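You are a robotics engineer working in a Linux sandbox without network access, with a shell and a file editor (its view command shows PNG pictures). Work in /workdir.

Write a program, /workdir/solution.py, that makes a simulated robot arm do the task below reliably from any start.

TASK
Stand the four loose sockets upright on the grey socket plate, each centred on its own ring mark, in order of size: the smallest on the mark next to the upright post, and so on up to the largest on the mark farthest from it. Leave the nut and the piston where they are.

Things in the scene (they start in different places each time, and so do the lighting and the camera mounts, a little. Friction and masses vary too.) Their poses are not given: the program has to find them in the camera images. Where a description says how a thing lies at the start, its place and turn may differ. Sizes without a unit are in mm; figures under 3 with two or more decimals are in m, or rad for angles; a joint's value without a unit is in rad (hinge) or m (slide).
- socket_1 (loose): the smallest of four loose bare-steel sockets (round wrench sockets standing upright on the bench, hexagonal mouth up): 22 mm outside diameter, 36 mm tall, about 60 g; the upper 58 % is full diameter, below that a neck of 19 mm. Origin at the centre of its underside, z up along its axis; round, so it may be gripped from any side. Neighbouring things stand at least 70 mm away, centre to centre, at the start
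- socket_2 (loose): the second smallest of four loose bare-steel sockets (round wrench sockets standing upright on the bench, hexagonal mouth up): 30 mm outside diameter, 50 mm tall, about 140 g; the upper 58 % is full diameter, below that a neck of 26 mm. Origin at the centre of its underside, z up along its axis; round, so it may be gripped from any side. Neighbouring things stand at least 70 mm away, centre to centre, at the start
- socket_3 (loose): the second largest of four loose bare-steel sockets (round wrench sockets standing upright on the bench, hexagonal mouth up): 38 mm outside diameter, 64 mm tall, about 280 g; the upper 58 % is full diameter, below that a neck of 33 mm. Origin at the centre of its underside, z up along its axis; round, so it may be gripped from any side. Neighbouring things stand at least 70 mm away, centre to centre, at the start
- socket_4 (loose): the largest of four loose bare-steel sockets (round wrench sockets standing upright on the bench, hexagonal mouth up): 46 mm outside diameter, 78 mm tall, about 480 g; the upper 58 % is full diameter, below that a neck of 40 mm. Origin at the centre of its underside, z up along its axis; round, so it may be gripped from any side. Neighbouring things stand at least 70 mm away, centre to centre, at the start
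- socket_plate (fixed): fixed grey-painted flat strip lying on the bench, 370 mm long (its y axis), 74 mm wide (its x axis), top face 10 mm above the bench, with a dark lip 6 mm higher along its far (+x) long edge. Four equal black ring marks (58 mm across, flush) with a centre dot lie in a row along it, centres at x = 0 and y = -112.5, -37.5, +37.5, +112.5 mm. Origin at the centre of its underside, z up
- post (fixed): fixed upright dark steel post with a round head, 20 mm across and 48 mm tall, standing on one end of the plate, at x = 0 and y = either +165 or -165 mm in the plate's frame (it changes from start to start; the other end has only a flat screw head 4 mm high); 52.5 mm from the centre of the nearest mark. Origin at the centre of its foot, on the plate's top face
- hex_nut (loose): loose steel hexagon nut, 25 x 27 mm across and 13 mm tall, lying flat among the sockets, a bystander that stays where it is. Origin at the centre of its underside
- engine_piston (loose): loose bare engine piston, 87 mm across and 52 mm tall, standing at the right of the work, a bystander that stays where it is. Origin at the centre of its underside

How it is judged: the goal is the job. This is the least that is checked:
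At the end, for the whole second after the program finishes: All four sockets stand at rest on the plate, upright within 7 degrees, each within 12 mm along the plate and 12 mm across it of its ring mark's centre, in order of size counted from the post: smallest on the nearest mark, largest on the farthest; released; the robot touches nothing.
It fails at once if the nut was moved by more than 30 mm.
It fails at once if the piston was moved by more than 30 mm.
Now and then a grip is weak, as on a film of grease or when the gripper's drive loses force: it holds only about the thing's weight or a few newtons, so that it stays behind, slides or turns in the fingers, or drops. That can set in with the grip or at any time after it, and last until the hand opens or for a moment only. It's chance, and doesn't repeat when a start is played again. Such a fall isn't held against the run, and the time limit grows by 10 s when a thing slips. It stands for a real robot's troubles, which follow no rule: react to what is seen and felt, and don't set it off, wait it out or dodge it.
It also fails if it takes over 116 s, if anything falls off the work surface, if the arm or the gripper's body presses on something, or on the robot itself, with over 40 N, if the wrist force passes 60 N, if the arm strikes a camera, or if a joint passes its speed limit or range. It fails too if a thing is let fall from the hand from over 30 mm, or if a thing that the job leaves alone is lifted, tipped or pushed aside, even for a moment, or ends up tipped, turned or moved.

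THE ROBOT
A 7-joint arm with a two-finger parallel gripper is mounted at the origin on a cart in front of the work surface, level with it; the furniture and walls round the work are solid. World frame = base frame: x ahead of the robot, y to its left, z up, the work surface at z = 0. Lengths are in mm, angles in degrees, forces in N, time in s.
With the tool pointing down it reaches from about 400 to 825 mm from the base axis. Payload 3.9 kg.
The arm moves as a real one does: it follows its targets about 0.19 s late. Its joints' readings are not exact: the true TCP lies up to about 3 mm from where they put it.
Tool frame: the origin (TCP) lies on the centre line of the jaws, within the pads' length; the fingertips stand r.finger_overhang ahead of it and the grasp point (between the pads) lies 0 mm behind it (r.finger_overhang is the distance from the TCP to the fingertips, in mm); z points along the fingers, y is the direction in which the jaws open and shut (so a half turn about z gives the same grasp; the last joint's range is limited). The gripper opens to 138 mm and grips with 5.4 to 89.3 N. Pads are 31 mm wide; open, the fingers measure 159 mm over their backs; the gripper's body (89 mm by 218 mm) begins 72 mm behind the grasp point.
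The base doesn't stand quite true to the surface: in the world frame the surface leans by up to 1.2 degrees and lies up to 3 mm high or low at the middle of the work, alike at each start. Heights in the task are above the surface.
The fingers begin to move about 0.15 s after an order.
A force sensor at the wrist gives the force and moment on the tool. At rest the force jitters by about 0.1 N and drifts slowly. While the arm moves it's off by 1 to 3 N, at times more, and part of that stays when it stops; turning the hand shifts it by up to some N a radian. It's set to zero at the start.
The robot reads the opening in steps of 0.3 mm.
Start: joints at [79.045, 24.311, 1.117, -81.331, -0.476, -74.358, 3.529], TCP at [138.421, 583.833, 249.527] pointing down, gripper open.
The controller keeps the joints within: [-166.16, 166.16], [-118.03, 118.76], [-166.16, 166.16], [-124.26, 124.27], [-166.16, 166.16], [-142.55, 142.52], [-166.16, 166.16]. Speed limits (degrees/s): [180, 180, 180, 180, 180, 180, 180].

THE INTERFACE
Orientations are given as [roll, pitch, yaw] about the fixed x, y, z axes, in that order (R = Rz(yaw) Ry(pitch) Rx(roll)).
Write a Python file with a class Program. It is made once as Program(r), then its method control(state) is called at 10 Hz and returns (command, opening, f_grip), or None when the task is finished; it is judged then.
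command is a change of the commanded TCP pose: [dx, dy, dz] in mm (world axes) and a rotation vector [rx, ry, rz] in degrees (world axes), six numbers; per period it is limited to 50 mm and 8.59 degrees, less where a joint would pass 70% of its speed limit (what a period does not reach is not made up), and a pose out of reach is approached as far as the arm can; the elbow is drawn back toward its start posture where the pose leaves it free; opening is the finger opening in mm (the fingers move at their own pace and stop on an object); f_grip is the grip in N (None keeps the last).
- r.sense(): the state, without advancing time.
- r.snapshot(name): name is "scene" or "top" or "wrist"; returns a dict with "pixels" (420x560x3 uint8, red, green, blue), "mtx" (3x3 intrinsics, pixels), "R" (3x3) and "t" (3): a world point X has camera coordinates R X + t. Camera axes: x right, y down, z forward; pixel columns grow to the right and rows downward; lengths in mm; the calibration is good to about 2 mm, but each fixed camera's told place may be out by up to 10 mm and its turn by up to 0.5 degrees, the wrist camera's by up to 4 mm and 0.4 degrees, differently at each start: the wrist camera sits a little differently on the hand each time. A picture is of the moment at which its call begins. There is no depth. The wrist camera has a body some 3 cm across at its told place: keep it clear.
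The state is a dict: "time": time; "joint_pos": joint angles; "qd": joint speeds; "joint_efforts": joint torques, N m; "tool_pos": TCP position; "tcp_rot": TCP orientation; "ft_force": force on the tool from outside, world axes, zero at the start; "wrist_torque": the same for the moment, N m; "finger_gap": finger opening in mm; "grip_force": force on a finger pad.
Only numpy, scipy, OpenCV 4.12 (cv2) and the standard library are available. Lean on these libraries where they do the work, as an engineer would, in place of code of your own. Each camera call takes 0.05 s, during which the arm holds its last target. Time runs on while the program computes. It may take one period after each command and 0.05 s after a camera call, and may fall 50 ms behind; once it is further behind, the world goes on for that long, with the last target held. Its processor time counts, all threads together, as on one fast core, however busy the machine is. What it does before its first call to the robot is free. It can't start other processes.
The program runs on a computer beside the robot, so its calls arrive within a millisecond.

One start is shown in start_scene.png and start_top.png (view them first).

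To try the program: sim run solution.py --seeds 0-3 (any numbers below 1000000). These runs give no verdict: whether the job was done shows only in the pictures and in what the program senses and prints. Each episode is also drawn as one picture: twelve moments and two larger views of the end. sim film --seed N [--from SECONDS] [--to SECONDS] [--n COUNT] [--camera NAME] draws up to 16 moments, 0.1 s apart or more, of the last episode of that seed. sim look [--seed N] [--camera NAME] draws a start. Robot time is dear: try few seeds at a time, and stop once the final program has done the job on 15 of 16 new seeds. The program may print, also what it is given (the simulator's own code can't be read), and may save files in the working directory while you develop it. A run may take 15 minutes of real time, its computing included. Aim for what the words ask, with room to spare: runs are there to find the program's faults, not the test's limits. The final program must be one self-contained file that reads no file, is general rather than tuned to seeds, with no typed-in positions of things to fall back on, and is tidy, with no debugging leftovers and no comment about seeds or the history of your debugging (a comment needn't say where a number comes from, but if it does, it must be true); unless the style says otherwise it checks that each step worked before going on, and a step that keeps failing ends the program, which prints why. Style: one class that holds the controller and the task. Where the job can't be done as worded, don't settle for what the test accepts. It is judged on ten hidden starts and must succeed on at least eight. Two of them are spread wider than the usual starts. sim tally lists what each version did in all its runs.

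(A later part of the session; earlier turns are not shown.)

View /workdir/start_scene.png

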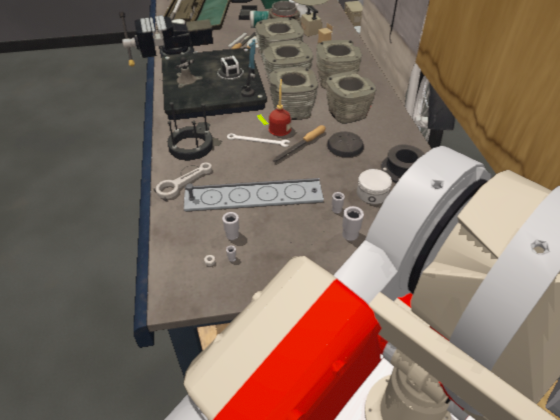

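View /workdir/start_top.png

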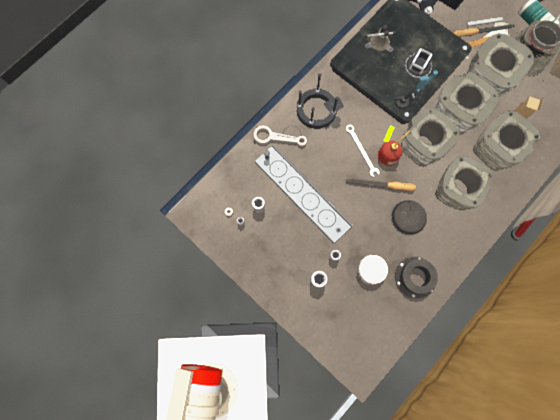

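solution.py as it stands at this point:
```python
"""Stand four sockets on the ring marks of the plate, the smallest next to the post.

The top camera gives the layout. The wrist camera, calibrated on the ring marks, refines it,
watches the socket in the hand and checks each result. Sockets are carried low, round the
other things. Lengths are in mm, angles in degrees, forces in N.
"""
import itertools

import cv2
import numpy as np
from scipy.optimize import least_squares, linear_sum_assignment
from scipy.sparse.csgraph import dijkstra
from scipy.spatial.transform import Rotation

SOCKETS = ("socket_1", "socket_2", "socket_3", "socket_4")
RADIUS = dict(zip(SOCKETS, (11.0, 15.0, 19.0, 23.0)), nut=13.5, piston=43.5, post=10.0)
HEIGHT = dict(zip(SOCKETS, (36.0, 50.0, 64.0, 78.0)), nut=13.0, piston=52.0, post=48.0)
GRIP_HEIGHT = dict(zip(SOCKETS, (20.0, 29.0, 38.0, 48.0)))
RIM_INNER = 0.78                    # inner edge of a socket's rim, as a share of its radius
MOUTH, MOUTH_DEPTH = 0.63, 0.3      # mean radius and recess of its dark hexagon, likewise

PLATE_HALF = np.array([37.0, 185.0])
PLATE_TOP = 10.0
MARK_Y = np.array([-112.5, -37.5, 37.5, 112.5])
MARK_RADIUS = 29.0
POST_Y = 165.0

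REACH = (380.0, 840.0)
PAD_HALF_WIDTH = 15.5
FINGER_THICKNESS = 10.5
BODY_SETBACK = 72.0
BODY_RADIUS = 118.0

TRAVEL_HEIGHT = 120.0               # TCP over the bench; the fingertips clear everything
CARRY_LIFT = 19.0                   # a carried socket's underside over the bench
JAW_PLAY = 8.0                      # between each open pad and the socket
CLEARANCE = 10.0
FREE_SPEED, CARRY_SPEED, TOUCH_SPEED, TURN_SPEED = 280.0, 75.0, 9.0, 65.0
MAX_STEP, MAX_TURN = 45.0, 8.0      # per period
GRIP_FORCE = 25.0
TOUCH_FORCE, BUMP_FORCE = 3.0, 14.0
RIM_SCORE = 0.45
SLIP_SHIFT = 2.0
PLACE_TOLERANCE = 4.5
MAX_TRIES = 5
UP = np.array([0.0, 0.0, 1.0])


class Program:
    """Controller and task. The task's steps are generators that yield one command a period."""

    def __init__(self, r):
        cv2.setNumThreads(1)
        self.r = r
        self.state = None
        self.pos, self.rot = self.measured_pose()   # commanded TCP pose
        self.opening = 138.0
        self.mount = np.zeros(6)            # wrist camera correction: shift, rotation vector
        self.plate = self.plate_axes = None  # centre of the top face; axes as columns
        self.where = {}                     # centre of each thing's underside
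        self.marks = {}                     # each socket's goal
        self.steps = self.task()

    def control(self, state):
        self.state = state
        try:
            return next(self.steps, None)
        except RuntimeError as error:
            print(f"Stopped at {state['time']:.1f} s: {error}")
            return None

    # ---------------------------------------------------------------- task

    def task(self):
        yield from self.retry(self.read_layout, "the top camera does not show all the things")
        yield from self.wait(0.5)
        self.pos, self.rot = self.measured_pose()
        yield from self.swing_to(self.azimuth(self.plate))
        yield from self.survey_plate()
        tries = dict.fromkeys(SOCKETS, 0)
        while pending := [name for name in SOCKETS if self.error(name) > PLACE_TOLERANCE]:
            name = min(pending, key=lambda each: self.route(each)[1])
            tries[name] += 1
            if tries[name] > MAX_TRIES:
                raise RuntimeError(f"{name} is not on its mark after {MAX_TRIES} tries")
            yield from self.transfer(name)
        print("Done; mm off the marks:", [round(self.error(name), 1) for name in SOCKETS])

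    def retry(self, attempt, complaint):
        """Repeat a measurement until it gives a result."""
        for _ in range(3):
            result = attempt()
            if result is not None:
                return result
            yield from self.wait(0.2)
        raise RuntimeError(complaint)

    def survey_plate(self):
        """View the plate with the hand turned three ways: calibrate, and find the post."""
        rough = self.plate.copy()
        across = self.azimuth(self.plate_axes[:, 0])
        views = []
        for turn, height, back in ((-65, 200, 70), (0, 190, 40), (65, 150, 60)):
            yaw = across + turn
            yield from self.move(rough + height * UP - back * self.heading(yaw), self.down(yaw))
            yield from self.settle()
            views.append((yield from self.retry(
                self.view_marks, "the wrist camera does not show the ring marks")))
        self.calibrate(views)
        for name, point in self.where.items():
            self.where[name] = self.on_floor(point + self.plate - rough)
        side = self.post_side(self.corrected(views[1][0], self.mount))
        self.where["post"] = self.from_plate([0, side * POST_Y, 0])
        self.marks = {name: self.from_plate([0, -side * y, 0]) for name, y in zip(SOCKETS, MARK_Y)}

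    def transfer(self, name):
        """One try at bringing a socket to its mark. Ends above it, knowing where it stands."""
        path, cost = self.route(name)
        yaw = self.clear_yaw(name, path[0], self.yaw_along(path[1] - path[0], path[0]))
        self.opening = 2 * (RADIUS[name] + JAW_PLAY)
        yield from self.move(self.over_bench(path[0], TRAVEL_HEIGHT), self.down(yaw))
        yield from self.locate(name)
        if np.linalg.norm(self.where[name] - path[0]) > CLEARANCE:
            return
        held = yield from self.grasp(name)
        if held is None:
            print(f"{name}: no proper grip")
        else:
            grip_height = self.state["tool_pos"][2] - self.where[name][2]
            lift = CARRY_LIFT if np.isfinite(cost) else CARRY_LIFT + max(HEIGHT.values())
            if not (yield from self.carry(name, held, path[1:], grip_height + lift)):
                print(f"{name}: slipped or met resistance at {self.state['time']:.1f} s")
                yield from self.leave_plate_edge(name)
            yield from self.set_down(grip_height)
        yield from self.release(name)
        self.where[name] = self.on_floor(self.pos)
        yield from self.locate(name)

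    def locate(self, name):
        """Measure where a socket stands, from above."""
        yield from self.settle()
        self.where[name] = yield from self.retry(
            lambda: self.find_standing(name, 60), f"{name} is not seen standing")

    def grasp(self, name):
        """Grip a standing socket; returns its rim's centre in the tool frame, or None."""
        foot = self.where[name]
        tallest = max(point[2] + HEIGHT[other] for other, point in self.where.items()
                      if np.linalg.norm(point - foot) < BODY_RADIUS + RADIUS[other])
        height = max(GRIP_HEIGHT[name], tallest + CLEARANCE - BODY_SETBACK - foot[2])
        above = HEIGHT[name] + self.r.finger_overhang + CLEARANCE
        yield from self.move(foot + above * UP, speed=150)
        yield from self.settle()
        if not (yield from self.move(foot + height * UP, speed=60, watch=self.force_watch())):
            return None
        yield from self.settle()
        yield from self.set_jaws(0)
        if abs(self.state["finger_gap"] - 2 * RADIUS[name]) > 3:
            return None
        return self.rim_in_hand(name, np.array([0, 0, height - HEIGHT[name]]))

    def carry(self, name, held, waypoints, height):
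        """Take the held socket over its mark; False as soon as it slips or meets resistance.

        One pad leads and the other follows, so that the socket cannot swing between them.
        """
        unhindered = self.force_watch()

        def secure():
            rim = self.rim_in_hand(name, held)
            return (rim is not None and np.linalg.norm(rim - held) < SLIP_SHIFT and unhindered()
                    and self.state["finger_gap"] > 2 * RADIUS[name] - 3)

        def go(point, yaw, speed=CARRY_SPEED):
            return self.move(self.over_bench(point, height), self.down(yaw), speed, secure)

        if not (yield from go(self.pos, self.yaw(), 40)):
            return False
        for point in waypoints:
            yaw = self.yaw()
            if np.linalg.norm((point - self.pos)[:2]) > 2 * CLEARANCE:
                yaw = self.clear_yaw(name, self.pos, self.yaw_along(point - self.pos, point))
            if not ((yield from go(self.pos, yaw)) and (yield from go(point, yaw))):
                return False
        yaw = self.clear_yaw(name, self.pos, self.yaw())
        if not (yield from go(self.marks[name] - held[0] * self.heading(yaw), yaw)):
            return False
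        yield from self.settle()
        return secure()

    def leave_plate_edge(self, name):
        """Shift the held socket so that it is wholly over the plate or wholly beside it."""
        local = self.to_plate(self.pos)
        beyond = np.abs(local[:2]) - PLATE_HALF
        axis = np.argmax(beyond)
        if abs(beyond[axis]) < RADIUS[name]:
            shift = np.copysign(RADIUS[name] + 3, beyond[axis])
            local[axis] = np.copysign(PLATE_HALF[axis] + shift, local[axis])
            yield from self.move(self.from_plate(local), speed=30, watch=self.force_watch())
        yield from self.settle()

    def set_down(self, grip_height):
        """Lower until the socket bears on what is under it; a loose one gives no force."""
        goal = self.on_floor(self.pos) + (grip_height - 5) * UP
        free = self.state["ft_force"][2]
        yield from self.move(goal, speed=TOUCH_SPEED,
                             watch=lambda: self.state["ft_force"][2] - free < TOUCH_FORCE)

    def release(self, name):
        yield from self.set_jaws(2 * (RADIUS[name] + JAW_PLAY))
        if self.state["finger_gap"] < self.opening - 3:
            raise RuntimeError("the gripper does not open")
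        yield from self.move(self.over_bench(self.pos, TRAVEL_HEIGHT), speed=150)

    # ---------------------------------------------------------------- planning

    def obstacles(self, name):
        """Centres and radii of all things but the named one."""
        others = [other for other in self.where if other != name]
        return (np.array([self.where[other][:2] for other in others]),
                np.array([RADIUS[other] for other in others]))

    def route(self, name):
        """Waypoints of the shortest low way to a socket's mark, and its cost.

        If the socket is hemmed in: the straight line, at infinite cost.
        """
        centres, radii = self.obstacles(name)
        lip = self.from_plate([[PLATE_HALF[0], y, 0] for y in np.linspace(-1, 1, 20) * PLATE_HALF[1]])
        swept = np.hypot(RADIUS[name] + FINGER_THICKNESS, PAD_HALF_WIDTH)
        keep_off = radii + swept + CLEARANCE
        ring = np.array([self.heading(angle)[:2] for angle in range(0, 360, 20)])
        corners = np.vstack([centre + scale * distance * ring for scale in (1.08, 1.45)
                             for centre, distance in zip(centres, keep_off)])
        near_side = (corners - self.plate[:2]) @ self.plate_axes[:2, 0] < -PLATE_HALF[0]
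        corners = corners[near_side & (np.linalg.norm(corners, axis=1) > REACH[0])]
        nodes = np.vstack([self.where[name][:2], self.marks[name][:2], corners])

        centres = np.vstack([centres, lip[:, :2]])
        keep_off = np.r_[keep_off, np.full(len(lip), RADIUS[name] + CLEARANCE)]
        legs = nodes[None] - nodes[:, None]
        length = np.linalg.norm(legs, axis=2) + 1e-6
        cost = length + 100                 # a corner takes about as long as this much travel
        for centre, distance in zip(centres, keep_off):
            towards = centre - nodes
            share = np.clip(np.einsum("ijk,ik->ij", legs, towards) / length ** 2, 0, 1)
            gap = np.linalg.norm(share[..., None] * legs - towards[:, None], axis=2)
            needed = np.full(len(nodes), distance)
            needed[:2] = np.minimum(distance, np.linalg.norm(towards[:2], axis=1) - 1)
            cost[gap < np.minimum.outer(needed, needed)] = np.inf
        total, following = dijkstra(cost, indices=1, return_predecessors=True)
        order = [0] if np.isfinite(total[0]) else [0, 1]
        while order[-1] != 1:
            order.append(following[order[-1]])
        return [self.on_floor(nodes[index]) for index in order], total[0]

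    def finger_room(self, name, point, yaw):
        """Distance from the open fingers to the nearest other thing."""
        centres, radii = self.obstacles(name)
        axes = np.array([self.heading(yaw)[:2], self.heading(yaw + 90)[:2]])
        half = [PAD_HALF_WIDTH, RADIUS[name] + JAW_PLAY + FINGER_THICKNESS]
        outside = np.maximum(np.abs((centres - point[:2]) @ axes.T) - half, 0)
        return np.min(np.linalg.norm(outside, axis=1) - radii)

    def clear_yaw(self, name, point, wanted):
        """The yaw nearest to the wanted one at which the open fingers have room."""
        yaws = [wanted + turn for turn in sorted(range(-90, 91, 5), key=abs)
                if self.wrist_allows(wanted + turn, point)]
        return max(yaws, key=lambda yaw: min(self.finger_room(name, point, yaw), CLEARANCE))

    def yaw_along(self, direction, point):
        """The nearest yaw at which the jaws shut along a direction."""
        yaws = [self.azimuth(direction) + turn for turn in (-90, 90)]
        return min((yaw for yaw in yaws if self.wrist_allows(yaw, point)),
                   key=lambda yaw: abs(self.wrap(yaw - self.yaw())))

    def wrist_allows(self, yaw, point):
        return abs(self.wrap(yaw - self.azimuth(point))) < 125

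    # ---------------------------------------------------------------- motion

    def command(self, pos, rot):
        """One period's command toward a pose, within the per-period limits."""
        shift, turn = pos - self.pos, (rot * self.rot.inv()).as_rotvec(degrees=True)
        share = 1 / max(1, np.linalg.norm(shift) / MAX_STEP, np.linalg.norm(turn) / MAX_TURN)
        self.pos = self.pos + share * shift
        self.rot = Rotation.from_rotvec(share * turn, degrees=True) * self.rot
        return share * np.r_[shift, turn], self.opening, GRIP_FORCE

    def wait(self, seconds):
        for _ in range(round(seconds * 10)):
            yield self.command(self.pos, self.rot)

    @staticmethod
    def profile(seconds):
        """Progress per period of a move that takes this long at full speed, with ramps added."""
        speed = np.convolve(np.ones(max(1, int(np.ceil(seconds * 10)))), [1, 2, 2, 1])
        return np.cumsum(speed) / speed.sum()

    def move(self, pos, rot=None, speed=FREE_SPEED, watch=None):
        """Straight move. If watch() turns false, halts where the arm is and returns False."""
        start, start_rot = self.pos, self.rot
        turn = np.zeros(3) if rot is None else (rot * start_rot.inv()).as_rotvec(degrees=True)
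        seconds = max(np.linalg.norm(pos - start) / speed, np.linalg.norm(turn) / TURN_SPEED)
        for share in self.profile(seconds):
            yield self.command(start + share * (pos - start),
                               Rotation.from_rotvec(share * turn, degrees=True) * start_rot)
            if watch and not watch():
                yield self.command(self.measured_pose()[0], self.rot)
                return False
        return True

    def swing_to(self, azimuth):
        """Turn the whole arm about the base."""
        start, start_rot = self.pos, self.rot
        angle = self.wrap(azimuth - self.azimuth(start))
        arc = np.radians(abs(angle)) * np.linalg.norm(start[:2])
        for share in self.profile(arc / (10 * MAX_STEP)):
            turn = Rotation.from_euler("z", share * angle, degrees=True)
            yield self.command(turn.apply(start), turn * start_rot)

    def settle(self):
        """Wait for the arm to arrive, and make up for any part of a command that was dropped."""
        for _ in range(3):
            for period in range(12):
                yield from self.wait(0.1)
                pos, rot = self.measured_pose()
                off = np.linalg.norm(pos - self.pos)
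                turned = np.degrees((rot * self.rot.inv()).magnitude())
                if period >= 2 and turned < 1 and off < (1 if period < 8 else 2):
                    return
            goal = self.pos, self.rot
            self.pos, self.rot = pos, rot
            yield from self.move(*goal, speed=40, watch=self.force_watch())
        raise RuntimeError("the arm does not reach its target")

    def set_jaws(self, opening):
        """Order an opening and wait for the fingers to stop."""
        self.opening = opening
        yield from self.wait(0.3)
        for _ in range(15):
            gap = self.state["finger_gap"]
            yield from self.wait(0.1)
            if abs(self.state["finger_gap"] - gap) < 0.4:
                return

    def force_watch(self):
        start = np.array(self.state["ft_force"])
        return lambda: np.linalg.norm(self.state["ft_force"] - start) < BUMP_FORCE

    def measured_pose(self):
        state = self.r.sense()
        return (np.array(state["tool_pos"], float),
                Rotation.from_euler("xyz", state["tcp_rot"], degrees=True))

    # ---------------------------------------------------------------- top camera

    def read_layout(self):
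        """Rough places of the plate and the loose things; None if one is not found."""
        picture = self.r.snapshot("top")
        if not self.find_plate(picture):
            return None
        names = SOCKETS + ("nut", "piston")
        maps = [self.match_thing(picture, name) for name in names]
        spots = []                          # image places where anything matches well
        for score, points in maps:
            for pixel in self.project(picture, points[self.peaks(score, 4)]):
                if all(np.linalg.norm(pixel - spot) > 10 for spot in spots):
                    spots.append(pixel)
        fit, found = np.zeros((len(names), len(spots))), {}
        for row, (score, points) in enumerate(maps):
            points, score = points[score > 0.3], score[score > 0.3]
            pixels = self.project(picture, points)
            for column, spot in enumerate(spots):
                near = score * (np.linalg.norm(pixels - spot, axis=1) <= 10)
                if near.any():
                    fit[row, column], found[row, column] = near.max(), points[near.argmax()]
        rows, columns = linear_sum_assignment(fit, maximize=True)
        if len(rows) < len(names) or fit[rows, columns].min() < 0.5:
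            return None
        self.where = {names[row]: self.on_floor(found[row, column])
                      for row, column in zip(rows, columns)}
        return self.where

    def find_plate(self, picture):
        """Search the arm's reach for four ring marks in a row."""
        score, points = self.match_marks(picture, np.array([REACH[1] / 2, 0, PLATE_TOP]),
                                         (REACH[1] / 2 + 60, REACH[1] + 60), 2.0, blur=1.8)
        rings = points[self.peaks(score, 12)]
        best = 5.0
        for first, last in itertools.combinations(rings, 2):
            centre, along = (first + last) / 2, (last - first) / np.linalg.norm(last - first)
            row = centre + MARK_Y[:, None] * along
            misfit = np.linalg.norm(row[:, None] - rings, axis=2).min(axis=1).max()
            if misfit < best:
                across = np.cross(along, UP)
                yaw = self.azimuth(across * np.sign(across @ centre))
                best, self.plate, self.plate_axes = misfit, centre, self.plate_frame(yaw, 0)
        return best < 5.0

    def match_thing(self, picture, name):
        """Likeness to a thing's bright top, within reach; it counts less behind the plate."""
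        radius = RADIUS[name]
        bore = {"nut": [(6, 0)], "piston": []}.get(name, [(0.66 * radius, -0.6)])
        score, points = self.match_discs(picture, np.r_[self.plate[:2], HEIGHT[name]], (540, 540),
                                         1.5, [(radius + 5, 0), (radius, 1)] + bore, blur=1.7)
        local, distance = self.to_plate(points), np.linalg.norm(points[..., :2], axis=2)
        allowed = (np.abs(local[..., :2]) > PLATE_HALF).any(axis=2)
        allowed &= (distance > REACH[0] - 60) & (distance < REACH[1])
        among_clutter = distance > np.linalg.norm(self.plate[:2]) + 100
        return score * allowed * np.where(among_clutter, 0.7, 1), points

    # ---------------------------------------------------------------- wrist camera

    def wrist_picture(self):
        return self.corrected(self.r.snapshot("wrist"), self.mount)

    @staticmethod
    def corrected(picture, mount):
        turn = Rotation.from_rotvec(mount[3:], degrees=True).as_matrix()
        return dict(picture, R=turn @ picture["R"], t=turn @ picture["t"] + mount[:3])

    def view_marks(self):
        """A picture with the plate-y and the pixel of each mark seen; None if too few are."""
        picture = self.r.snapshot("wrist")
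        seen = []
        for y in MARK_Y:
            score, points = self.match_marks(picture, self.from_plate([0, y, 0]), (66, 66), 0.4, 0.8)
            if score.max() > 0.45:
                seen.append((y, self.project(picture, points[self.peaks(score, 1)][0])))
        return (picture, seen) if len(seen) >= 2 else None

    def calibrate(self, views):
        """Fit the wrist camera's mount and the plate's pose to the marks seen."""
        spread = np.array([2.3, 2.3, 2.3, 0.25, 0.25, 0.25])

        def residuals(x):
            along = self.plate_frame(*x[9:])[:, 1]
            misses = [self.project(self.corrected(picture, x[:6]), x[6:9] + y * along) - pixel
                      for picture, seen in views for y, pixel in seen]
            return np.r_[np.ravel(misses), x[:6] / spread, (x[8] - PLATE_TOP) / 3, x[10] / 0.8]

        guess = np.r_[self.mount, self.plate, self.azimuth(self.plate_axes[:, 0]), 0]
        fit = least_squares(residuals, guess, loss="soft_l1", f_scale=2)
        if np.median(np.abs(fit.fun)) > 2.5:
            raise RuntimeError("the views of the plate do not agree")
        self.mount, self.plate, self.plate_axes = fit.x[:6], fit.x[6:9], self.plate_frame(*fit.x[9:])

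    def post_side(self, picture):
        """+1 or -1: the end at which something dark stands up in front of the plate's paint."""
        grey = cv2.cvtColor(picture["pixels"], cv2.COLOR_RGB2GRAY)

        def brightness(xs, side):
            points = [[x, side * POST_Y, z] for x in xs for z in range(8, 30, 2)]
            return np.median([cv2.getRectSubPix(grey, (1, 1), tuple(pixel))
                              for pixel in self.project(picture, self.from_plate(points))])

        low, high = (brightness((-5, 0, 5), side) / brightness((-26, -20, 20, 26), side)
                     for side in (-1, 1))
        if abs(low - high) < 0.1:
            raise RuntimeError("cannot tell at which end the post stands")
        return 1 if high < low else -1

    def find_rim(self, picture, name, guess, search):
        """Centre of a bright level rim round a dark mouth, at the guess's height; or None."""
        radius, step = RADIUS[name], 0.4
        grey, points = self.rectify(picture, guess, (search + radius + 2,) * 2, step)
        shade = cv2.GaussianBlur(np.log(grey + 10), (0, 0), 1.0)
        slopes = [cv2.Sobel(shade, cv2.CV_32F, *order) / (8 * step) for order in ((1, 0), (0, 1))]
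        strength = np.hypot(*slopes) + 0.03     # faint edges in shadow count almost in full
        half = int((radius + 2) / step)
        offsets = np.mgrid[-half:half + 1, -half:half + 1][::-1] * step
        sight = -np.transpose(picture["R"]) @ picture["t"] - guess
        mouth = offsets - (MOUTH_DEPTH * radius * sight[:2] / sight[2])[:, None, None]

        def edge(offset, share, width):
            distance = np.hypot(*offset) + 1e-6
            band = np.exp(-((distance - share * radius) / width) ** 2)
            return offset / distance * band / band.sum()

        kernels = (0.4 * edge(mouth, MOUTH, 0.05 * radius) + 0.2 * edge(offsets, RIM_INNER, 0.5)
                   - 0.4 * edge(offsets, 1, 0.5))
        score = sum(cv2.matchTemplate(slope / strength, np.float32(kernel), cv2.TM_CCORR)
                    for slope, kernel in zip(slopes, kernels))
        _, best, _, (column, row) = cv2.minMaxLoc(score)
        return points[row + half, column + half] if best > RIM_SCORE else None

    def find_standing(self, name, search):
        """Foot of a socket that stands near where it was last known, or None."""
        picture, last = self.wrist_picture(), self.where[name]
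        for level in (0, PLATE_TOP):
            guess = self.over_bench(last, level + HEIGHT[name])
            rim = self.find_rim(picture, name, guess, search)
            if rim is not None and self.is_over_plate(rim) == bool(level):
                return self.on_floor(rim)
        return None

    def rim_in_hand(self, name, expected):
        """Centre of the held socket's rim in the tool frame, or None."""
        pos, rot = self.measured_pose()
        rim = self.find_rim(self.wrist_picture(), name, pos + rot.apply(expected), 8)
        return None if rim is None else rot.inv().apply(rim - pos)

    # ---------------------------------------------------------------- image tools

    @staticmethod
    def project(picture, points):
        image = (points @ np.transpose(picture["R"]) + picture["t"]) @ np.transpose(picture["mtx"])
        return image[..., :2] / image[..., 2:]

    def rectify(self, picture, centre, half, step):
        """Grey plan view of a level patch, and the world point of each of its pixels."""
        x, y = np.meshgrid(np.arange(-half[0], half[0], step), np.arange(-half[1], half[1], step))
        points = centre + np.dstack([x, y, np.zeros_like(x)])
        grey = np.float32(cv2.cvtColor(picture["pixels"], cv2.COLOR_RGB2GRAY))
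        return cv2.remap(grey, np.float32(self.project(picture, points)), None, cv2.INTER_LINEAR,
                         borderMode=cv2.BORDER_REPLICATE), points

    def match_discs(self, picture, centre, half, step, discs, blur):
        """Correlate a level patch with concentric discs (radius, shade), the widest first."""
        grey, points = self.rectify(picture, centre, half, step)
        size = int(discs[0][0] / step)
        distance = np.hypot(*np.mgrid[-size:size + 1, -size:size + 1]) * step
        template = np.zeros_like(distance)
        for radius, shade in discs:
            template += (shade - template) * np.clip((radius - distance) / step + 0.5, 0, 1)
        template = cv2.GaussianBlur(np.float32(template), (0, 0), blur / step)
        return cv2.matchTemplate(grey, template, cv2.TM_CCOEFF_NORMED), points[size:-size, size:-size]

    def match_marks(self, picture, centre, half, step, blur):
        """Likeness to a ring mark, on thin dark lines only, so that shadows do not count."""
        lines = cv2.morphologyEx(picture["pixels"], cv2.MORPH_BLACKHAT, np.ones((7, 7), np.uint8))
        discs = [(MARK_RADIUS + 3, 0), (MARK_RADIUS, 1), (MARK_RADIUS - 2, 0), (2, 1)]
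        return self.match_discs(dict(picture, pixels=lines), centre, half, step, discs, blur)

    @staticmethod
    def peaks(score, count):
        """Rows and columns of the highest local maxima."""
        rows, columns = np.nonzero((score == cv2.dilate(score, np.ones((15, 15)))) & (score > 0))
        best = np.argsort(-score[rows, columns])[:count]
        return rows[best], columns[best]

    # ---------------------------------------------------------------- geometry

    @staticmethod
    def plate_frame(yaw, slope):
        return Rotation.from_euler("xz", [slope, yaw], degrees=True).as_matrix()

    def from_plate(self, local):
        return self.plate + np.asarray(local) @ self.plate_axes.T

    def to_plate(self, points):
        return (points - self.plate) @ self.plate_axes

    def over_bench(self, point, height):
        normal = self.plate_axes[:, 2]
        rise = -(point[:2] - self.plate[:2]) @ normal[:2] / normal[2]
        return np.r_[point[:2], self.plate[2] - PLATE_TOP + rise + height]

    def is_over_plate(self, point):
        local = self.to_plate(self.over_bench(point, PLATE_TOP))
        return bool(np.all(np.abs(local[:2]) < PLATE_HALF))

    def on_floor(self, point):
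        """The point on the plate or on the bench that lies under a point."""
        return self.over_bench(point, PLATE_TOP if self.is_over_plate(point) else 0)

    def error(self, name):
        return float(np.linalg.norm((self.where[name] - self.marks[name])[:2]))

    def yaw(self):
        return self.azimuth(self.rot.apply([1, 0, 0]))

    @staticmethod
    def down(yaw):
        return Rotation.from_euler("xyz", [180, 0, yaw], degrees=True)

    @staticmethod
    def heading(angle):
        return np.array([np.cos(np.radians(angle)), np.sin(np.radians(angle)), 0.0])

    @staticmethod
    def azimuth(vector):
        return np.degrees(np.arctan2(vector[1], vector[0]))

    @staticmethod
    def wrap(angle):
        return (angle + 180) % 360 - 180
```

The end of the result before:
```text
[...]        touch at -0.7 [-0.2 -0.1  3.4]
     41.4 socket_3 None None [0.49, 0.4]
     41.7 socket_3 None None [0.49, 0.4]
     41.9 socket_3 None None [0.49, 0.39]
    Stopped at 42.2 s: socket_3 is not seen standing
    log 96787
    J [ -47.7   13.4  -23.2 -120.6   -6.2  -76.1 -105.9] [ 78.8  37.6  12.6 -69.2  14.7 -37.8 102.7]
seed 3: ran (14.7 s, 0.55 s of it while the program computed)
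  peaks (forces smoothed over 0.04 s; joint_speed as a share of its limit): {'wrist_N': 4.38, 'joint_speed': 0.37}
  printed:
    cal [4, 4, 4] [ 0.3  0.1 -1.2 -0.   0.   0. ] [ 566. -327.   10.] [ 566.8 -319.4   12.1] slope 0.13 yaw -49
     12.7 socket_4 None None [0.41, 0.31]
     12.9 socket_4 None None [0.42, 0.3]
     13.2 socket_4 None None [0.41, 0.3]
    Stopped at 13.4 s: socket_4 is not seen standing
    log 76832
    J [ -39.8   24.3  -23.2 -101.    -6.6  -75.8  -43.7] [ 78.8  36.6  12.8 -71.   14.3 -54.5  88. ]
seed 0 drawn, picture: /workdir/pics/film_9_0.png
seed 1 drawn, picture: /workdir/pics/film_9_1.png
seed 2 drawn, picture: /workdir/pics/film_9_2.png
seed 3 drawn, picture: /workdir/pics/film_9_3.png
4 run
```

```bash
cd /workdir; cat > ld.py <<'E'
import pickle,cv2,numpy as np
def load(k): return pickle.load(open('d/run_%s.pkl'%k,'rb'))
def dec(p): return dict(p,pixels=cv2.imdecode(p['pixels'],1))
def at(D,t):
    n,st,p=min(D['pics'],key=lambda x:abs(x[1]['time']-t)); return dec(p)
E
python3 -c "
from ld import *
I=[at(load(k),t)['pixels'] for k,t in [(96787,41.4),(76832,12.7),(50188,72.8),(49334,23.7),(50188,20),(50188,34.3),(50188,6),(50188,9),(76832,9)]]
cv2.imwrite('o.png',np.vstack([np.hstack(I[k:k+3]) for k in (0,3,6)])[...,::-1])
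D=load(50188);np.set_printoptions(precision=1,suppress=True)
for st,p in D['log']:
  if 30.5<st['time']<39 or 24<st['time']<28: print('%.2f'%st['time'],p,st['tool_pos'],st['ft_force'],round(st['grip_force'],1),st['finger_gap'])
print([r for r in D['rims'] if 33<r[0]<35])
"
```

View /workdir/o.png

```text
24.04 [ 684.3 -257.7   68.7] [ 667.  -256.7   68.4] [-0.7  0.6 -5. ] 25.0 45.44
24.19 [ 690.5 -258.1   68.7] [ 674.4 -257.1   68.4] [-0.3  0.1 -4.4] 25.0 45.44
24.34 [ 694.2 -258.3   68.7] [ 681.8 -257.5   68.4] [-0.1 -0.5 -3.8] 25.0 45.44
24.49 [ 695.4 -258.4   68.7] [ 688.2 -257.8   68.4] [-0.5 -0.2 -4.8] 25.0 45.44
24.64 [ 695.4 -258.2   68.7] [ 692.5 -258.1   68.5] [-0.2  0.7 -4.5] 25.0 45.44
24.79 [ 695.4 -257.9   68.7] [ 694.6 -258.2   68.5] [-0.8  0.2 -4.5] 25.0 45.44
24.94 [ 695.5 -257.6   68.7] [ 695.1 -258.2   68.6] [-0.6  0.4 -4.7] 25.0 45.44
25.09 [ 695.5 -257.4   68.7] [ 695.3 -257.9   68.6] [-0.5  0.4 -4.8] 25.0 45.44
25.24 [ 695.5 -257.4   68.7] [ 695.4 -257.6   68.6] [-0.5  0.  -4.5] 25.0 45.44
25.39 [ 695.5 -257.4   68.7] [ 695.5 -257.4   68.6] [-0.6  0.2 -4.7] 25.0 45.44
25.49 [ 695.5 -257.4   68.7] [ 695.5 -257.4   68.6] [-0.4  0.4 -4.7] 25.0 45.44
25.59 [ 695.5 -257.4   68.5] [ 695.5 -257.4   68.6] [-0.4  0.2 -4.5] 25.0 45.44
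25.74 [ 695.5 -257.4   68.1] [ 695.5 -257.3   68.6] [-0.4  0.3 -4.5] 25.0 45.44
25.84 [ 695.5 -257.4   67.4] [ 695.6 -257.3   68.6] [-0.6  0.2 -4.5] 25.0 45.44
25.94 [ 695.5 -257.4   66.5] [ 695.6 -257.3   68.6] [-0.5  0.2 -4.6] 25.0 45.44
26.04 [ 695.5 -257.4   65.6] [ 695.6 -257.3   68.6] [-0.8  0.  -4.4] 25.0 45.44
26.14 [ 695.5 -257.4   64.8] [ 696.3 -257.6   68.3] [ 0.2 -0.2 -4.8] 25.0 45.44
26.24 [ 695.5 -257.4   63.9] [ 696.6 -257.6   67.4] [-0.9 -0.1 -4.5] 25.0 45.44
26.34 [ 695.5 -257.4   63. ] [ 697.1 -257.7   66.7] [-0.4 -0.3 -4.8] 25.0 45.44
26.44 [ 695.5 -257.4   62.1] [ 697.5 -257.8   66. ] [-0.5 -0.4 -4.6] 25.0 45.44
26.54 [ 695.5 -257.4   61.3] [ 697.6 -257.8   65.2] [ 0.   0.2 -4.3] 25.0 45.44
26.64 [ 695.5 -257.4   60.4] [ 696.4 -257.6   63.5] [-0.7  0.2 -4.9] 25.0 45.44
26.74 [ 695.5 -257.4   59.5] [ 696.1 -257.3   62.3] [-0.5 -0.1 -4.7] 25.0 45.44
26.84 [ 695.5 -257.4   58.6] [ 695.9 -257.3   61.2] [-1.  -0.3 -4.5] 25.0 45.44
26.94 [ 695.5 -257.4   57.8] [ 695.7 -257.1   60.2] [-0.4  0.2 -4.6] 25.0 45.44
27.04 [ 695.8 -257.2   60.1] [ 695.8 -257.2   60.1] [-0.3  0.3 -1.2] 25.0 45.44
27.14 [ 695.8 -257.2   60.1] [ 695.8 -257.2   60. ] [-0.2  0.5  0.4] 25.0 45.44
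27.24 [ 695.8 -257.2   60.1] [ 695.8 -257.2   60. ] [-0.2  0.8  0.5] 25.0 45.44
27.34 [ 695.8 -257.2   60.1] [ 695.7 -257.4   59.9] [-0.2  0.4 -0.2] 0.0 51.52
27.44 [ 695.8 -257.2   60.1] [ 695.7 -257.6   60. ] [-0.2 -0.1  0.1] 0.0 60.800000000000004
27.54 [ 695.8 -257.2   60.1] [ 695.7 -257.5   59.9] [-0.1  0.1 -0.2] 0.0 61.760000000000005
27.64 [ 695.8 -257.2   62.2] [ 695.7 -257.5   60. ] [-0.4  0.3  0.1] 0.0 62.080000000000005
27.74 [ 695.8 -257.2   68.4] [ 695.7 -257.6   60. ] [-0.4 -0.1  0. ] 0.0 62.080000000000005
27.84 [ 695.8 -257.2   78.8] [ 695.3 -257.3   60. ] [-0.7 -0.2  0.1] 0.0 62.080000000000005
27.94 [ 695.8 -257.2   91.3] [ 693.7 -256.1   60. ] [-0.3 -0.7 -0. ] 0.0 62.080000000000005
30.59 [ 401.4 -169.3  121.9] [ 402.5 -169.4  122.7] [ 1.  -0.4 -0.1] 0.0 46.080000000000005
30.69 [ 401.4 -169.4  119.8] [ 401.9 -169.3  122.3] [ 0.5 -0.2  0.1] 0.0 46.080000000000005
30.84 [ 401.5 -169.8  113.7] [ 401.6 -169.2  121.9] [ 0.8 -0.1  0.3] 0.0 46.080000000000005
30.94 [ 401.7 -170.4  103.5] [ 401.7 -169.3  121.4] [ 0.4 -0.5  0.9] 0.0 46.080000000000005
31.04 [ 402.  -171.2   91.3] [ 402.4 -169.6  119.3] [ 0.8 -0.   0.8] 0.0 46.080000000000005
31.14 [ 402.2 -171.8   81.1] [ 402.1 -170.9  111.8] [ 0.2 -0.   1.2] 0.0 46.080000000000005
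31.24 [ 402.3 -172.2   74.9] [ 401.8 -171.7  101. ] [ 1.1  0.6 -0.4] 0.0 46.080000000000005
31.34 [ 402.4 -172.3   72.9] [ 401.9 -171.9   89.9] [ 0.2 -0.4  0.1] 0.0 46.080000000000005
31.44 [ 402.4 -172.3   72.9] [ 402.  -172.1   81.3] [ 0.2 -0.7  0.1] 0.0 46.080000000000005
31.54 [ 402.4 -172.3   72.9] [ 402.  -172.3   76.2] [ 0.7 -0.1  0.2] 0.0 46.080000000000005
31.64 [ 402.4 -172.3   72.9] [ 402.2 -172.4   74. ] [ 0.3 -0.   0.1] 0.0 46.080000000000005
31.74 [ 402.4 -172.3   71.9] [ 402.4 -172.4   73.3] [0.6 0.  0.2] 0.0 46.080000000000005
31.84 [ 402.4 -172.3   68.9] [ 402.4 -172.3   73. ] [ 0.6 -0.1  0.2] 0.0 46.080000000000005
31.94 [ 402.4 -172.3   63.9] [ 402.4 -172.3   72.3] [ 0.6 -0.3  0.1] 0.0 46.080000000000005
32.04 [ 402.4 -172.3   57.9] [ 402.5 -172.3   70.4] [0.8 0.4 0.4] 0.0 46.080000000000005
32.14 [ 402.4 -172.3   51.9] [ 402.5 -172.3   66.8] [ 0.  -0.1  0.9] 0.0 46.080000000000005
32.24 [ 402.4 -172.3   45.9] [ 402.4 -172.2   61.8] [ 0.5  0.  -0.5] 0.0 46.080000000000005
32.34 [ 402.4 -172.3   39.9] [ 402.3 -172.2   56.1] [ 0.8 -0.5 -0.6] 0.0 46.080000000000005
32.44 [ 402.4 -172.3   34.9] [ 402.4 -172.2   50.2] [ 0.1 -0.1  0.4] 0.0 46.080000000000005
32.54 [ 402.4 -172.3   31.9] [ 402.3 -172.2   44.3] [ 0.5 -0.4  0.4] 0.0 46.080000000000005
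32.64 [ 402.4 -172.3   30.9] [ 402.3 -172.2   38.9] [ 0.6 -0.8  0.2] 0.0 46.080000000000005
32.74 [ 402.4 -172.3   30.9] [ 402.3 -172.2   34.8] [0.9 0.3 0.3] 0.0 46.080000000000005
32.84 [ 402.4 -172.3   30.9] [ 402.3 -172.2   32.4] [ 0.3 -0.4 -0. ] 0.0 46.080000000000005
32.94 [ 402.4 -172.3   30.9] [ 402.3 -172.3   31.4] [ 0.  -0.3 -0. ] 0.0 46.080000000000005
33.04 [ 402.4 -172.3   30.9] [ 402.4 -172.3   31.1] [ 0.3 -0.2  0.2] 0.0 46.080000000000005
33.14 [ 402.4 -172.3   30.9] [ 402.4 -172.3   30.9] [ 0.4 -0.1  0.2] 0.0 46.080000000000005
33.24 [ 402.4 -172.3   30.9] [ 402.4 -172.3   30.9] [ 0.4 -0.1  0.3] 0.0 40.0
33.34 [ 402.4 -172.3   30.9] [ 402.3 -172.2   30.9] [ 0.4 -0.1  0.8] 25.0 29.44
33.44 [ 402.4 -172.3   31.5] [ 402.3 -172.2   30.8] [0.3 0.  1. ] 25.0 29.44
33.59 [ 402.4 -172.3   33.4] [ 402.3 -172.2   30.8] [0.4 0.1 0.8] 5.2 29.76
33.74 [ 402.4 -172.3   36.6] [ 402.3 -172.2   30.8] [ 0.2 -0.1  0.6] 5.1 29.76
33.89 [ 402.4 -172.3   40.4] [ 402.3 -172.2   30.8] [ 0.4 -0.1  0.7] 5.1 29.76
34.04 [ 402.4 -172.3   44.2] [ 400.6 -171.2   32. ] [ 0.7 -0.6 -0. ] 5.1 29.76
34.19 [ 399.4 -169.8   37.7] [ 399.3 -169.8   35.9] [-0.  -0.4 -1.4] 5.1 29.76
34.34 [ 399.4 -169.8   37.7] [ 400.5 -170.7   40.9] [ 1.  -0.3 -0.1] 5.1 29.76
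34.44 [ 399.4 -169.8   37.7] [ 401.1 -170.7   40.9] [ 0.4 -0.7 -0.8] 5.1 29.76
34.54 [ 399.4 -169.8   37.7] [ 401.8 -170.6   40.9] [-0.3  0.5  0.4] 5.1 29.76
34.64 [ 399.4 -169.8   37.7] [ 402.5 -170.9   40.4] [ 0.7 -0.3  0.6] 5.1 29.76
34.74 [ 399.4 -169.8   37.7] [ 402.4 -170.9   39.9] [ 0.9 -0.1  1. ] 5.1 29.76
34.84 [ 399.4 -169.8   37.7] [ 402.3 -170.9   39.5] [ 0.7 -0.1  0.7] 5.1 29.76
34.94 [ 399.4 -169.8   37.7] [ 401.9 -170.8   39.3] [ 1.1 -0.5  0.3] 5.1 29.76
35.04 [ 399.4 -169.8   37.7] [ 401.6 -170.6   39.1] [ 1.1 -0.1  0.5] 5.1 29.76
35.14 [ 399.4 -169.8   37.7] [ 400.9 -170.3   38.6] [ 1.5 -0.9  0.3] 5.1 29.76
35.24 [ 399.4 -169.8   37.5] [ 400.2 -170.    38.1] [ 0.9 -0.6  0.6] 5.1 29.76
35.34 [ 399.4 -169.8   37.1] [ 399.9 -169.9   37.8] [ 1.  -0.5  0.7] 5.1 29.76
35.44 [ 399.4 -169.8   36.4] [ 399.6 -169.9   37.6] [ 0.8 -0.8  0.3] 5.1 29.76
35.54 [ 399.4 -169.8   35.5] [ 399.4 -169.8   37.3] [ 0.9 -0.9  0.6] 5.1 29.76
35.64 [ 399.4 -169.8   34.7] [ 399.  -169.6   36.7] [ 1.2 -0.7  0.4] 5.1 29.76
35.74 [ 399.4 -169.8   33.9] [ 398.6 -169.4   36. ] [ 0.5 -0.5  0.2] 5.1 29.76
35.84 [ 399.4 -169.8   33. ] [ 398.7 -169.4   35.2] [0.3 0.  0.5] 5.1 29.76
35.94 [ 399.4 -169.8   32.2] [ 398.7 -169.5   34.4] [ 0.1 -0.2  0.8] 5.1 29.76
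36.04 [ 399.4 -169.8   31.3] [ 398.7 -169.5   33.6] [ 0.4 -0.   1.1] 5.1 29.76
36.14 [ 399.4 -169.8   30.5] [ 398.5 -169.6   32.8] [0.2 0.1 0.8] 5.1 29.76
36.24 [ 399.4 -169.8   29.6] [ 398.3 -169.8   32. ] [ 0.5 -0.   0.5] 5.1 29.76
36.34 [ 399.4 -169.8   28.8] [ 398.1 -170.1   31.2] [ 0.5 -0.1  0.5] 5.1 29.76
36.44 [ 399.4 -169.8   27.9] [ 397.9 -170.3   30.4] [ 0.  -0.2  0.4] 5.1 29.76
36.54 [ 399.4 -169.8   27.1] [ 398.2 -170.    29.4] [ 0.6 -0.2  0.4] 5.1 29.76
36.64 [ 399.4 -169.8   26.4] [ 398.4 -169.7   28.5] [ 0.1 -0.1  0.2] 5.1 29.76
36.74 [ 399.4 -169.8   26. ] [ 398.8 -169.7   27.7] [-0.1  0.2  0.3] 5.1 29.76
36.84 [ 399.4 -169.8   25.8] [ 399.  -169.7   26.9] [ 0.2 -0.2  0.7] 5.1 29.76
36.94 [ 399.4 -169.8   25.8] [ 399.1 -169.7   26.3] [0.6 0.2 0.6] 5.1 29.76
37.04 [ 399.4 -169.8   25.8] [ 399.2 -169.7   26. ] [ 0.5 -0.2  0.4] 5.1 29.76
37.14 [ 399.4 -169.8   25.8] [ 399.4 -169.8   25.8] [ 0.6 -0.3  0.2] 0.0 35.52
37.24 [ 399.4 -169.8   25.8] [ 399.5 -169.9   25.8] [ 0.5 -0.3  0.1] 0.0 44.800000000000004
37.34 [ 399.4 -169.8   25.8] [ 399.6 -169.9   25.8] [ 0.8 -0.3  0.2] 0.0 45.760000000000005
37.44 [ 399.4 -169.8   28.1] [ 399.6 -169.9   25.8] [ 0.7 -0.4  0.1] 0.0 46.080000000000005
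37.54 [ 399.4 -169.8   35. ] [ 399.6 -169.8   25.8] [ 0.8 -0.6  0. ] 0.0 46.080000000000005
37.64 [ 399.4 -169.8   46.4] [ 399.5 -169.8   25.8] [ 0.7 -0.6  0.1] 0.0 46.080000000000005
37.74 [ 399.4 -169.8   60.1] [ 398.  -168.8   27.4] [ 1.9 -0.6 -0.6] 0.0 46.080000000000005
37.84 [ 399.4 -169.8   73.9] [ 393.5 -166.4   35. ] [-0.4 -0.  -0.4] 0.0 46.080000000000005
37.94 [ 399.4 -169.8   87.6] [ 395.7 -167.4   47.8] [ 0.8 -0.7  1.4] 0.0 46.080000000000005
38.04 [ 399.4 -169.8  101.3] [ 399.2 -168.6   61.4] [ 1.  -0.3  0.1] 0.0 46.080000000000005
38.14 [ 399.4 -169.8  112.7] [ 398.8 -168.    74.8] [-0.2  0.7  0.1] 0.0 46.080000000000005
38.24 [ 399.4 -169.8  119.6] [ 398.9 -168.    88.3] [ 0.1 -1.3  1.1] 0.0 46.080000000000005
38.34 [ 399.4 -169.8  121.9] [ 399.  -168.1  100.8] [ 0.7 -0.6  1.2] 0.0 46.080000000000005
38.44 [ 399.4 -169.8  121.9] [ 399.  -168.5  110.8] [ 1.1 -0.9  1.1] 0.0 46.080000000000005
38.54 [ 399.4 -169.8  121.9] [ 399.2 -169.   117. ] [ 0.6 -0.3  0.6] 0.0 46.080000000000005
38.64 [ 399.4 -169.8  121.9] [ 399.1 -169.3  119.7] [ 0.3  0.2 -0.3] 0.0 46.080000000000005
38.74 [ 399.4 -169.8  121.9] [ 399.1 -169.4  120.8] [ 0.6  0.2 -0.2] 0.0 46.080000000000005
38.84 [ 399.5 -169.8  121.9] [ 399.1 -169.5  121.2] [ 0.6 -0.2 -0.3] 0.0 46.080000000000005
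38.99 [ 399.7 -169.7  121.9] [ 399.2 -169.6  121.5] [ 0.7  0.1 -0.3] 0.0 46.080000000000005
[(33.4417, array([ -0.3,   1.1, -21. ]), 0.667880654335022), (33.5917, array([ -0.3,   0.8, -21. ]), 0.6675280332565308), (33.7417, array([ -0.3,   0.8, -21. ]), 0.6698339581489563), (33.8917, array([ -0.3,   0.8, -21. ]), 0.6683568954467773), (34.0417, array([  0.3,   0.9, -21. ]), 0.6609761714935303), (34.1917, array([  2.3,   0.6, -21. ]), 0.6110024452209473)]
```

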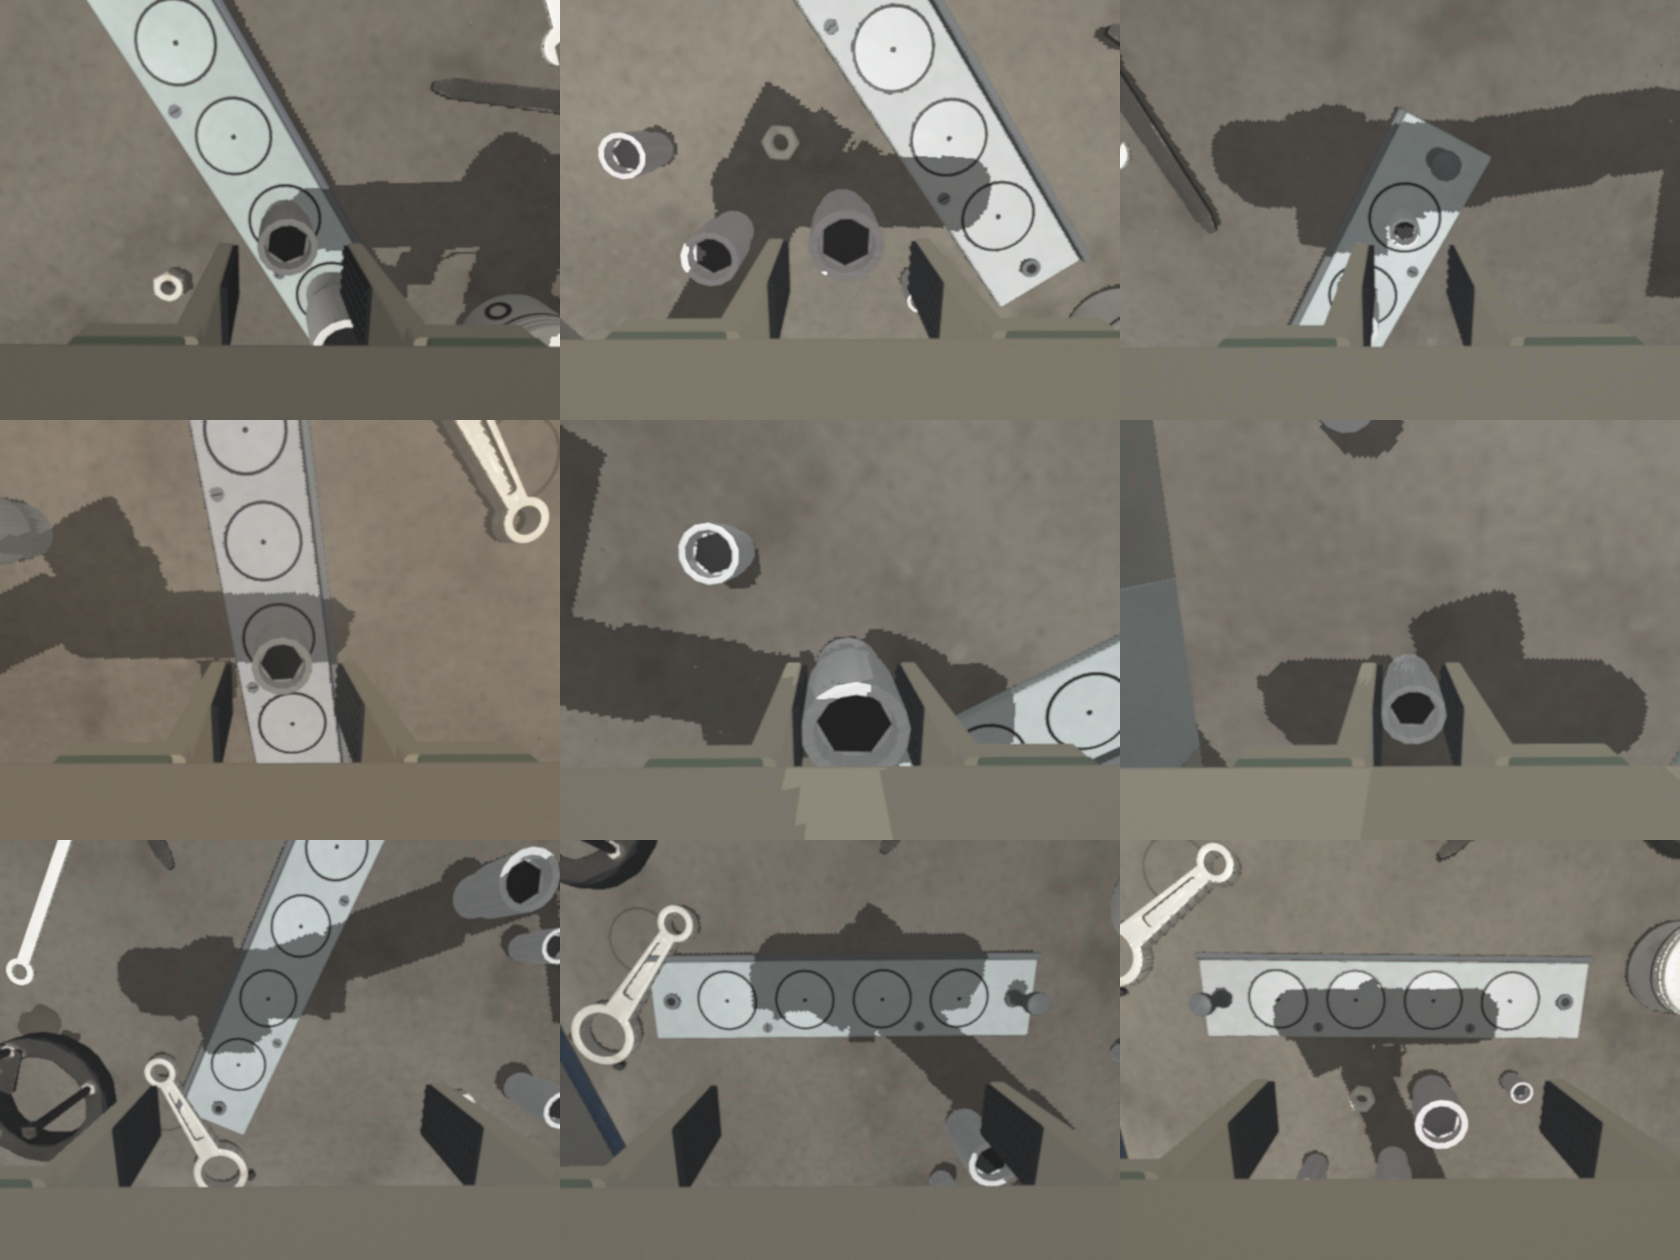

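```bash
cd /workdir; python3 - <<'E'
s=open('solution.py').read()
def rep(a,b):
    global s
    assert s.count(a)==1,a
    s=s.replace(a,b)
def span(a,b,t):
    global s
    i=s.index(a); j=s.index(b,i); s=s[:i]+t+s[j:]
span('    def post_side','    def rim_in_hand','''    def post_side(self, pictures):
        """+1 or -1: the end above which the views show the outline of the post's round head."""
        radius = RADIUS["post"]
        outline = self.circle(radius + 4, radius + 0.5, 1.0, order=2)

        def roundness(picture, side):
            head = self.from_plate([0, side * POST_Y, HEIGHT["post"] - radius])
            edges, _ = self.edges(picture, head, radius + 7)
            return self.correlate(edges ** 2, outline).max()

        lead = np.mean([roundness(picture, 1) - roundness(picture, -1) for picture in pictures])
        if abs(lead) < 0.04:
            raise RuntimeError("cannot tell at which end the post stands")
        return np.sign(lead)

    def find_rim(self, picture, name, guess, search):
        """Centre of a socket's level rim, at the guess's height and near it; or None.

        The mouth is always dark; the rim is lighter or darker than its background.
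        """
        radius = RADIUS[name]
        half = radius + 2
        edges, points = self.edges(picture, guess, half + search)
        sight = -np.transpose(picture["R"]) @ picture["t"] - guess
        parallax = MOUTH_DEPTH * radius * complex(*sight[:2]) / sight[2]
        mouth = self.correlate(edges, self.circle(half, MOUTH * radius, 0.05 * radius, 1, parallax))
        outline = self.correlate(edges ** 2, self.circle(half, radius, 0.5, order=2))
        _, best, _, (column, row) = cv2.minMaxLoc(np.sqrt(mouth.clip(0) * outline.clip(0)))
        border = (len(edges) - len(mouth)) // 2
        return points[row + border, column + border] if best > RIM_SCORE else None

    def find_standing(self, name, search):
        """Foot of a socket that stands near where it was last known, or None."""
        picture, foot = self.wrist_picture(), self.where[name]
        for distance in (search, 8):        # the first pass tells the plate from the bench
            rim = self.find_rim(picture, name, foot + HEIGHT[name] * UP, distance)
            if rim is None:
                return None
            foot = self.on_floor(rim)
        return foot

''')
rep('    def match_discs','''    def edges(self, picture, centre, half):
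        """Gradients of a level patch as complex numbers, near 1 in size even at faint edges."""
        grey, points = self.rectify(picture, centre, (half, half), FINE_STEP)
        down, right = np.gradient(cv2.GaussianBlur(np.log(grey + 10), (0, 0), 1.2), FINE_STEP)
        slope = right + 1j * down
        return slope / np.hypot(np.abs(slope), 0.025), points

    @staticmethod
    def circle(half, radius, width, order, centre=0):
        """Kernel for a circle's edges: order 1 for a dark disc, order 2 for squared edges."""
        size = int(half / FINE_STEP)
        y, x = np.mgrid[-size:size + 1, -size:size + 1] * FINE_STEP
        offset = x + 1j * y - centre
        band = np.exp(-((np.abs(offset) - radius) / width) ** 2)
        return band / band.sum() * np.exp(1j * order * np.angle(offset))

    @staticmethod
    def correlate(field, kernel):
        field, kernel = (np.float32(np.dstack([each.real, each.imag])) for each in (field, kernel))
        return cv2.matchTemplate(field, kernel, cv2.TM_CCORR)

    def match_discs''')
rep("side = self.post_side(self.corrected(views[1][0], self.mount))","side = self.post_side([self.corrected(picture, self.mount) for picture, _ in views])")
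rep("RIM_SCORE = 0.45","FINE_STEP = 0.4                     # pixel size of the wrist camera's plan views\nRIM_SCORE = 0.45")
rep("""            score, points = self.match_marks(picture, self.from_plate([0, y, 0]), (66, 66), 0.4, 0.8)
""","""            score, points = self.match_marks(picture, self.from_plate([0, y, 0]), (66, 66),
                                             FINE_STEP, blur=0.8)
""")
open('solution.py','w').write(s)
E
cat > t3.py <<'E'
from ld import *
import glob,sys,solution as S
from scipy.spatial.transform import Rotation as Rot
np.set_printoptions(precision=2,suppress=True,linewidth=200)
m=cv2.minMaxLoc;SC=[]
def f(a):
    r=m(a);b=a.copy();cv2.circle(b,r[3],12,0,-1);SC.append((r[1],b.max()));return r
cv2.minMaxLoc=f
class R:
    finger_overhang=11
    def sense(s): return dict(tool_pos=[0,0,0],tcp_rot=[0,0,0])
for k in (sys.argv[1:] or [f[6:-4] for f in glob.glob('d/run_*')]):
    D=load(k);p=S.Program(R());p.__dict__.update(D['v'])
    W=[(st,p.corrected(dec(q),p.mount)) for n,st,q in D['pics'] if n=='wrist']
    c=p.correlate;L=[];p.correlate=lambda a,b:(L.append(c(a,b).max()),c(a,b))[1]
    print(k,'post',p.post_side([w[1] for w in W[:3]]),np.array(L).reshape(3,2).T.ravel());p.correlate=c
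    H={n:[] for n in S.SOCKETS};O=[]
    for st,q in W[3:]:
        g=st['finger_gap']/2; tp=st['tool_pos']
        if tp[2]>110:
            n=min(S.SOCKETS,key=lambda n:abs(S.RADIUS[n]+8-g)); p.find_rim(q,n,p.on_floor(tp)+S.UP*S.HEIGHT[n],60); O.append('%s:%.2f/%.2f'%(n[-1],*SC[-1]))
        else:
            n=min(S.SOCKETS,key=lambda n:abs(S.RADIUS[n]-g)); r=p.find_rim(q,n,tp+S.UP*(S.HEIGHT[n]-S.GRIP_HEIGHT[n]),8); H[n].append(SC[-1])
    print('  ',*O); print('   hand',*['%.2f/%.2f'%(np.min(v,0)[0],np.max(v,0)[1]) for v in H.values() if v])
E
python3 t3.py
```

```text
50188 post -1.0 [0.11 0.08 0.07 0.06 0.44 0.38]
   4:0.89/0.41 4:0.83/0.37 2:0.88/0.49 2:0.91/0.55 2:0.91/0.54 2:0.79/0.45 1:0.91/0.24 1:0.63/0.54 3:0.83/0.47 3:0.77/0.48
   hand 0.66/0.47 0.66/0.47 0.71/0.45 0.59/0.41
76832 post 1.0 [ 0.6   0.52  0.05  0.26 -0.03  0.16]
   4:0.60/0.33 4:0.61/0.32 4:0.61/0.34
   hand
96787 post 1.0 [0.41 0.43 0.15 0.05 0.03 0.14]
   4:0.85/0.46 4:0.76/0.45 3:0.75/0.46 3:0.72/0.56 3:0.72/0.54 3:0.72/0.57
   hand 0.60/0.50 0.54/0.38
49334 post 1.0 [ 0.54  0.54 -0.01 -0.01 -0.03  0.23]
   3:0.80/0.45 3:0.70/0.39 1:0.90/0.38 1:0.84/0.40 4:0.90/0.47 4:0.76/0.45 2:0.92/0.56 2:0.88/0.56
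   hand 0.67/0.45 0.62/0.57 0.60/0.53 0.59/0.46
```

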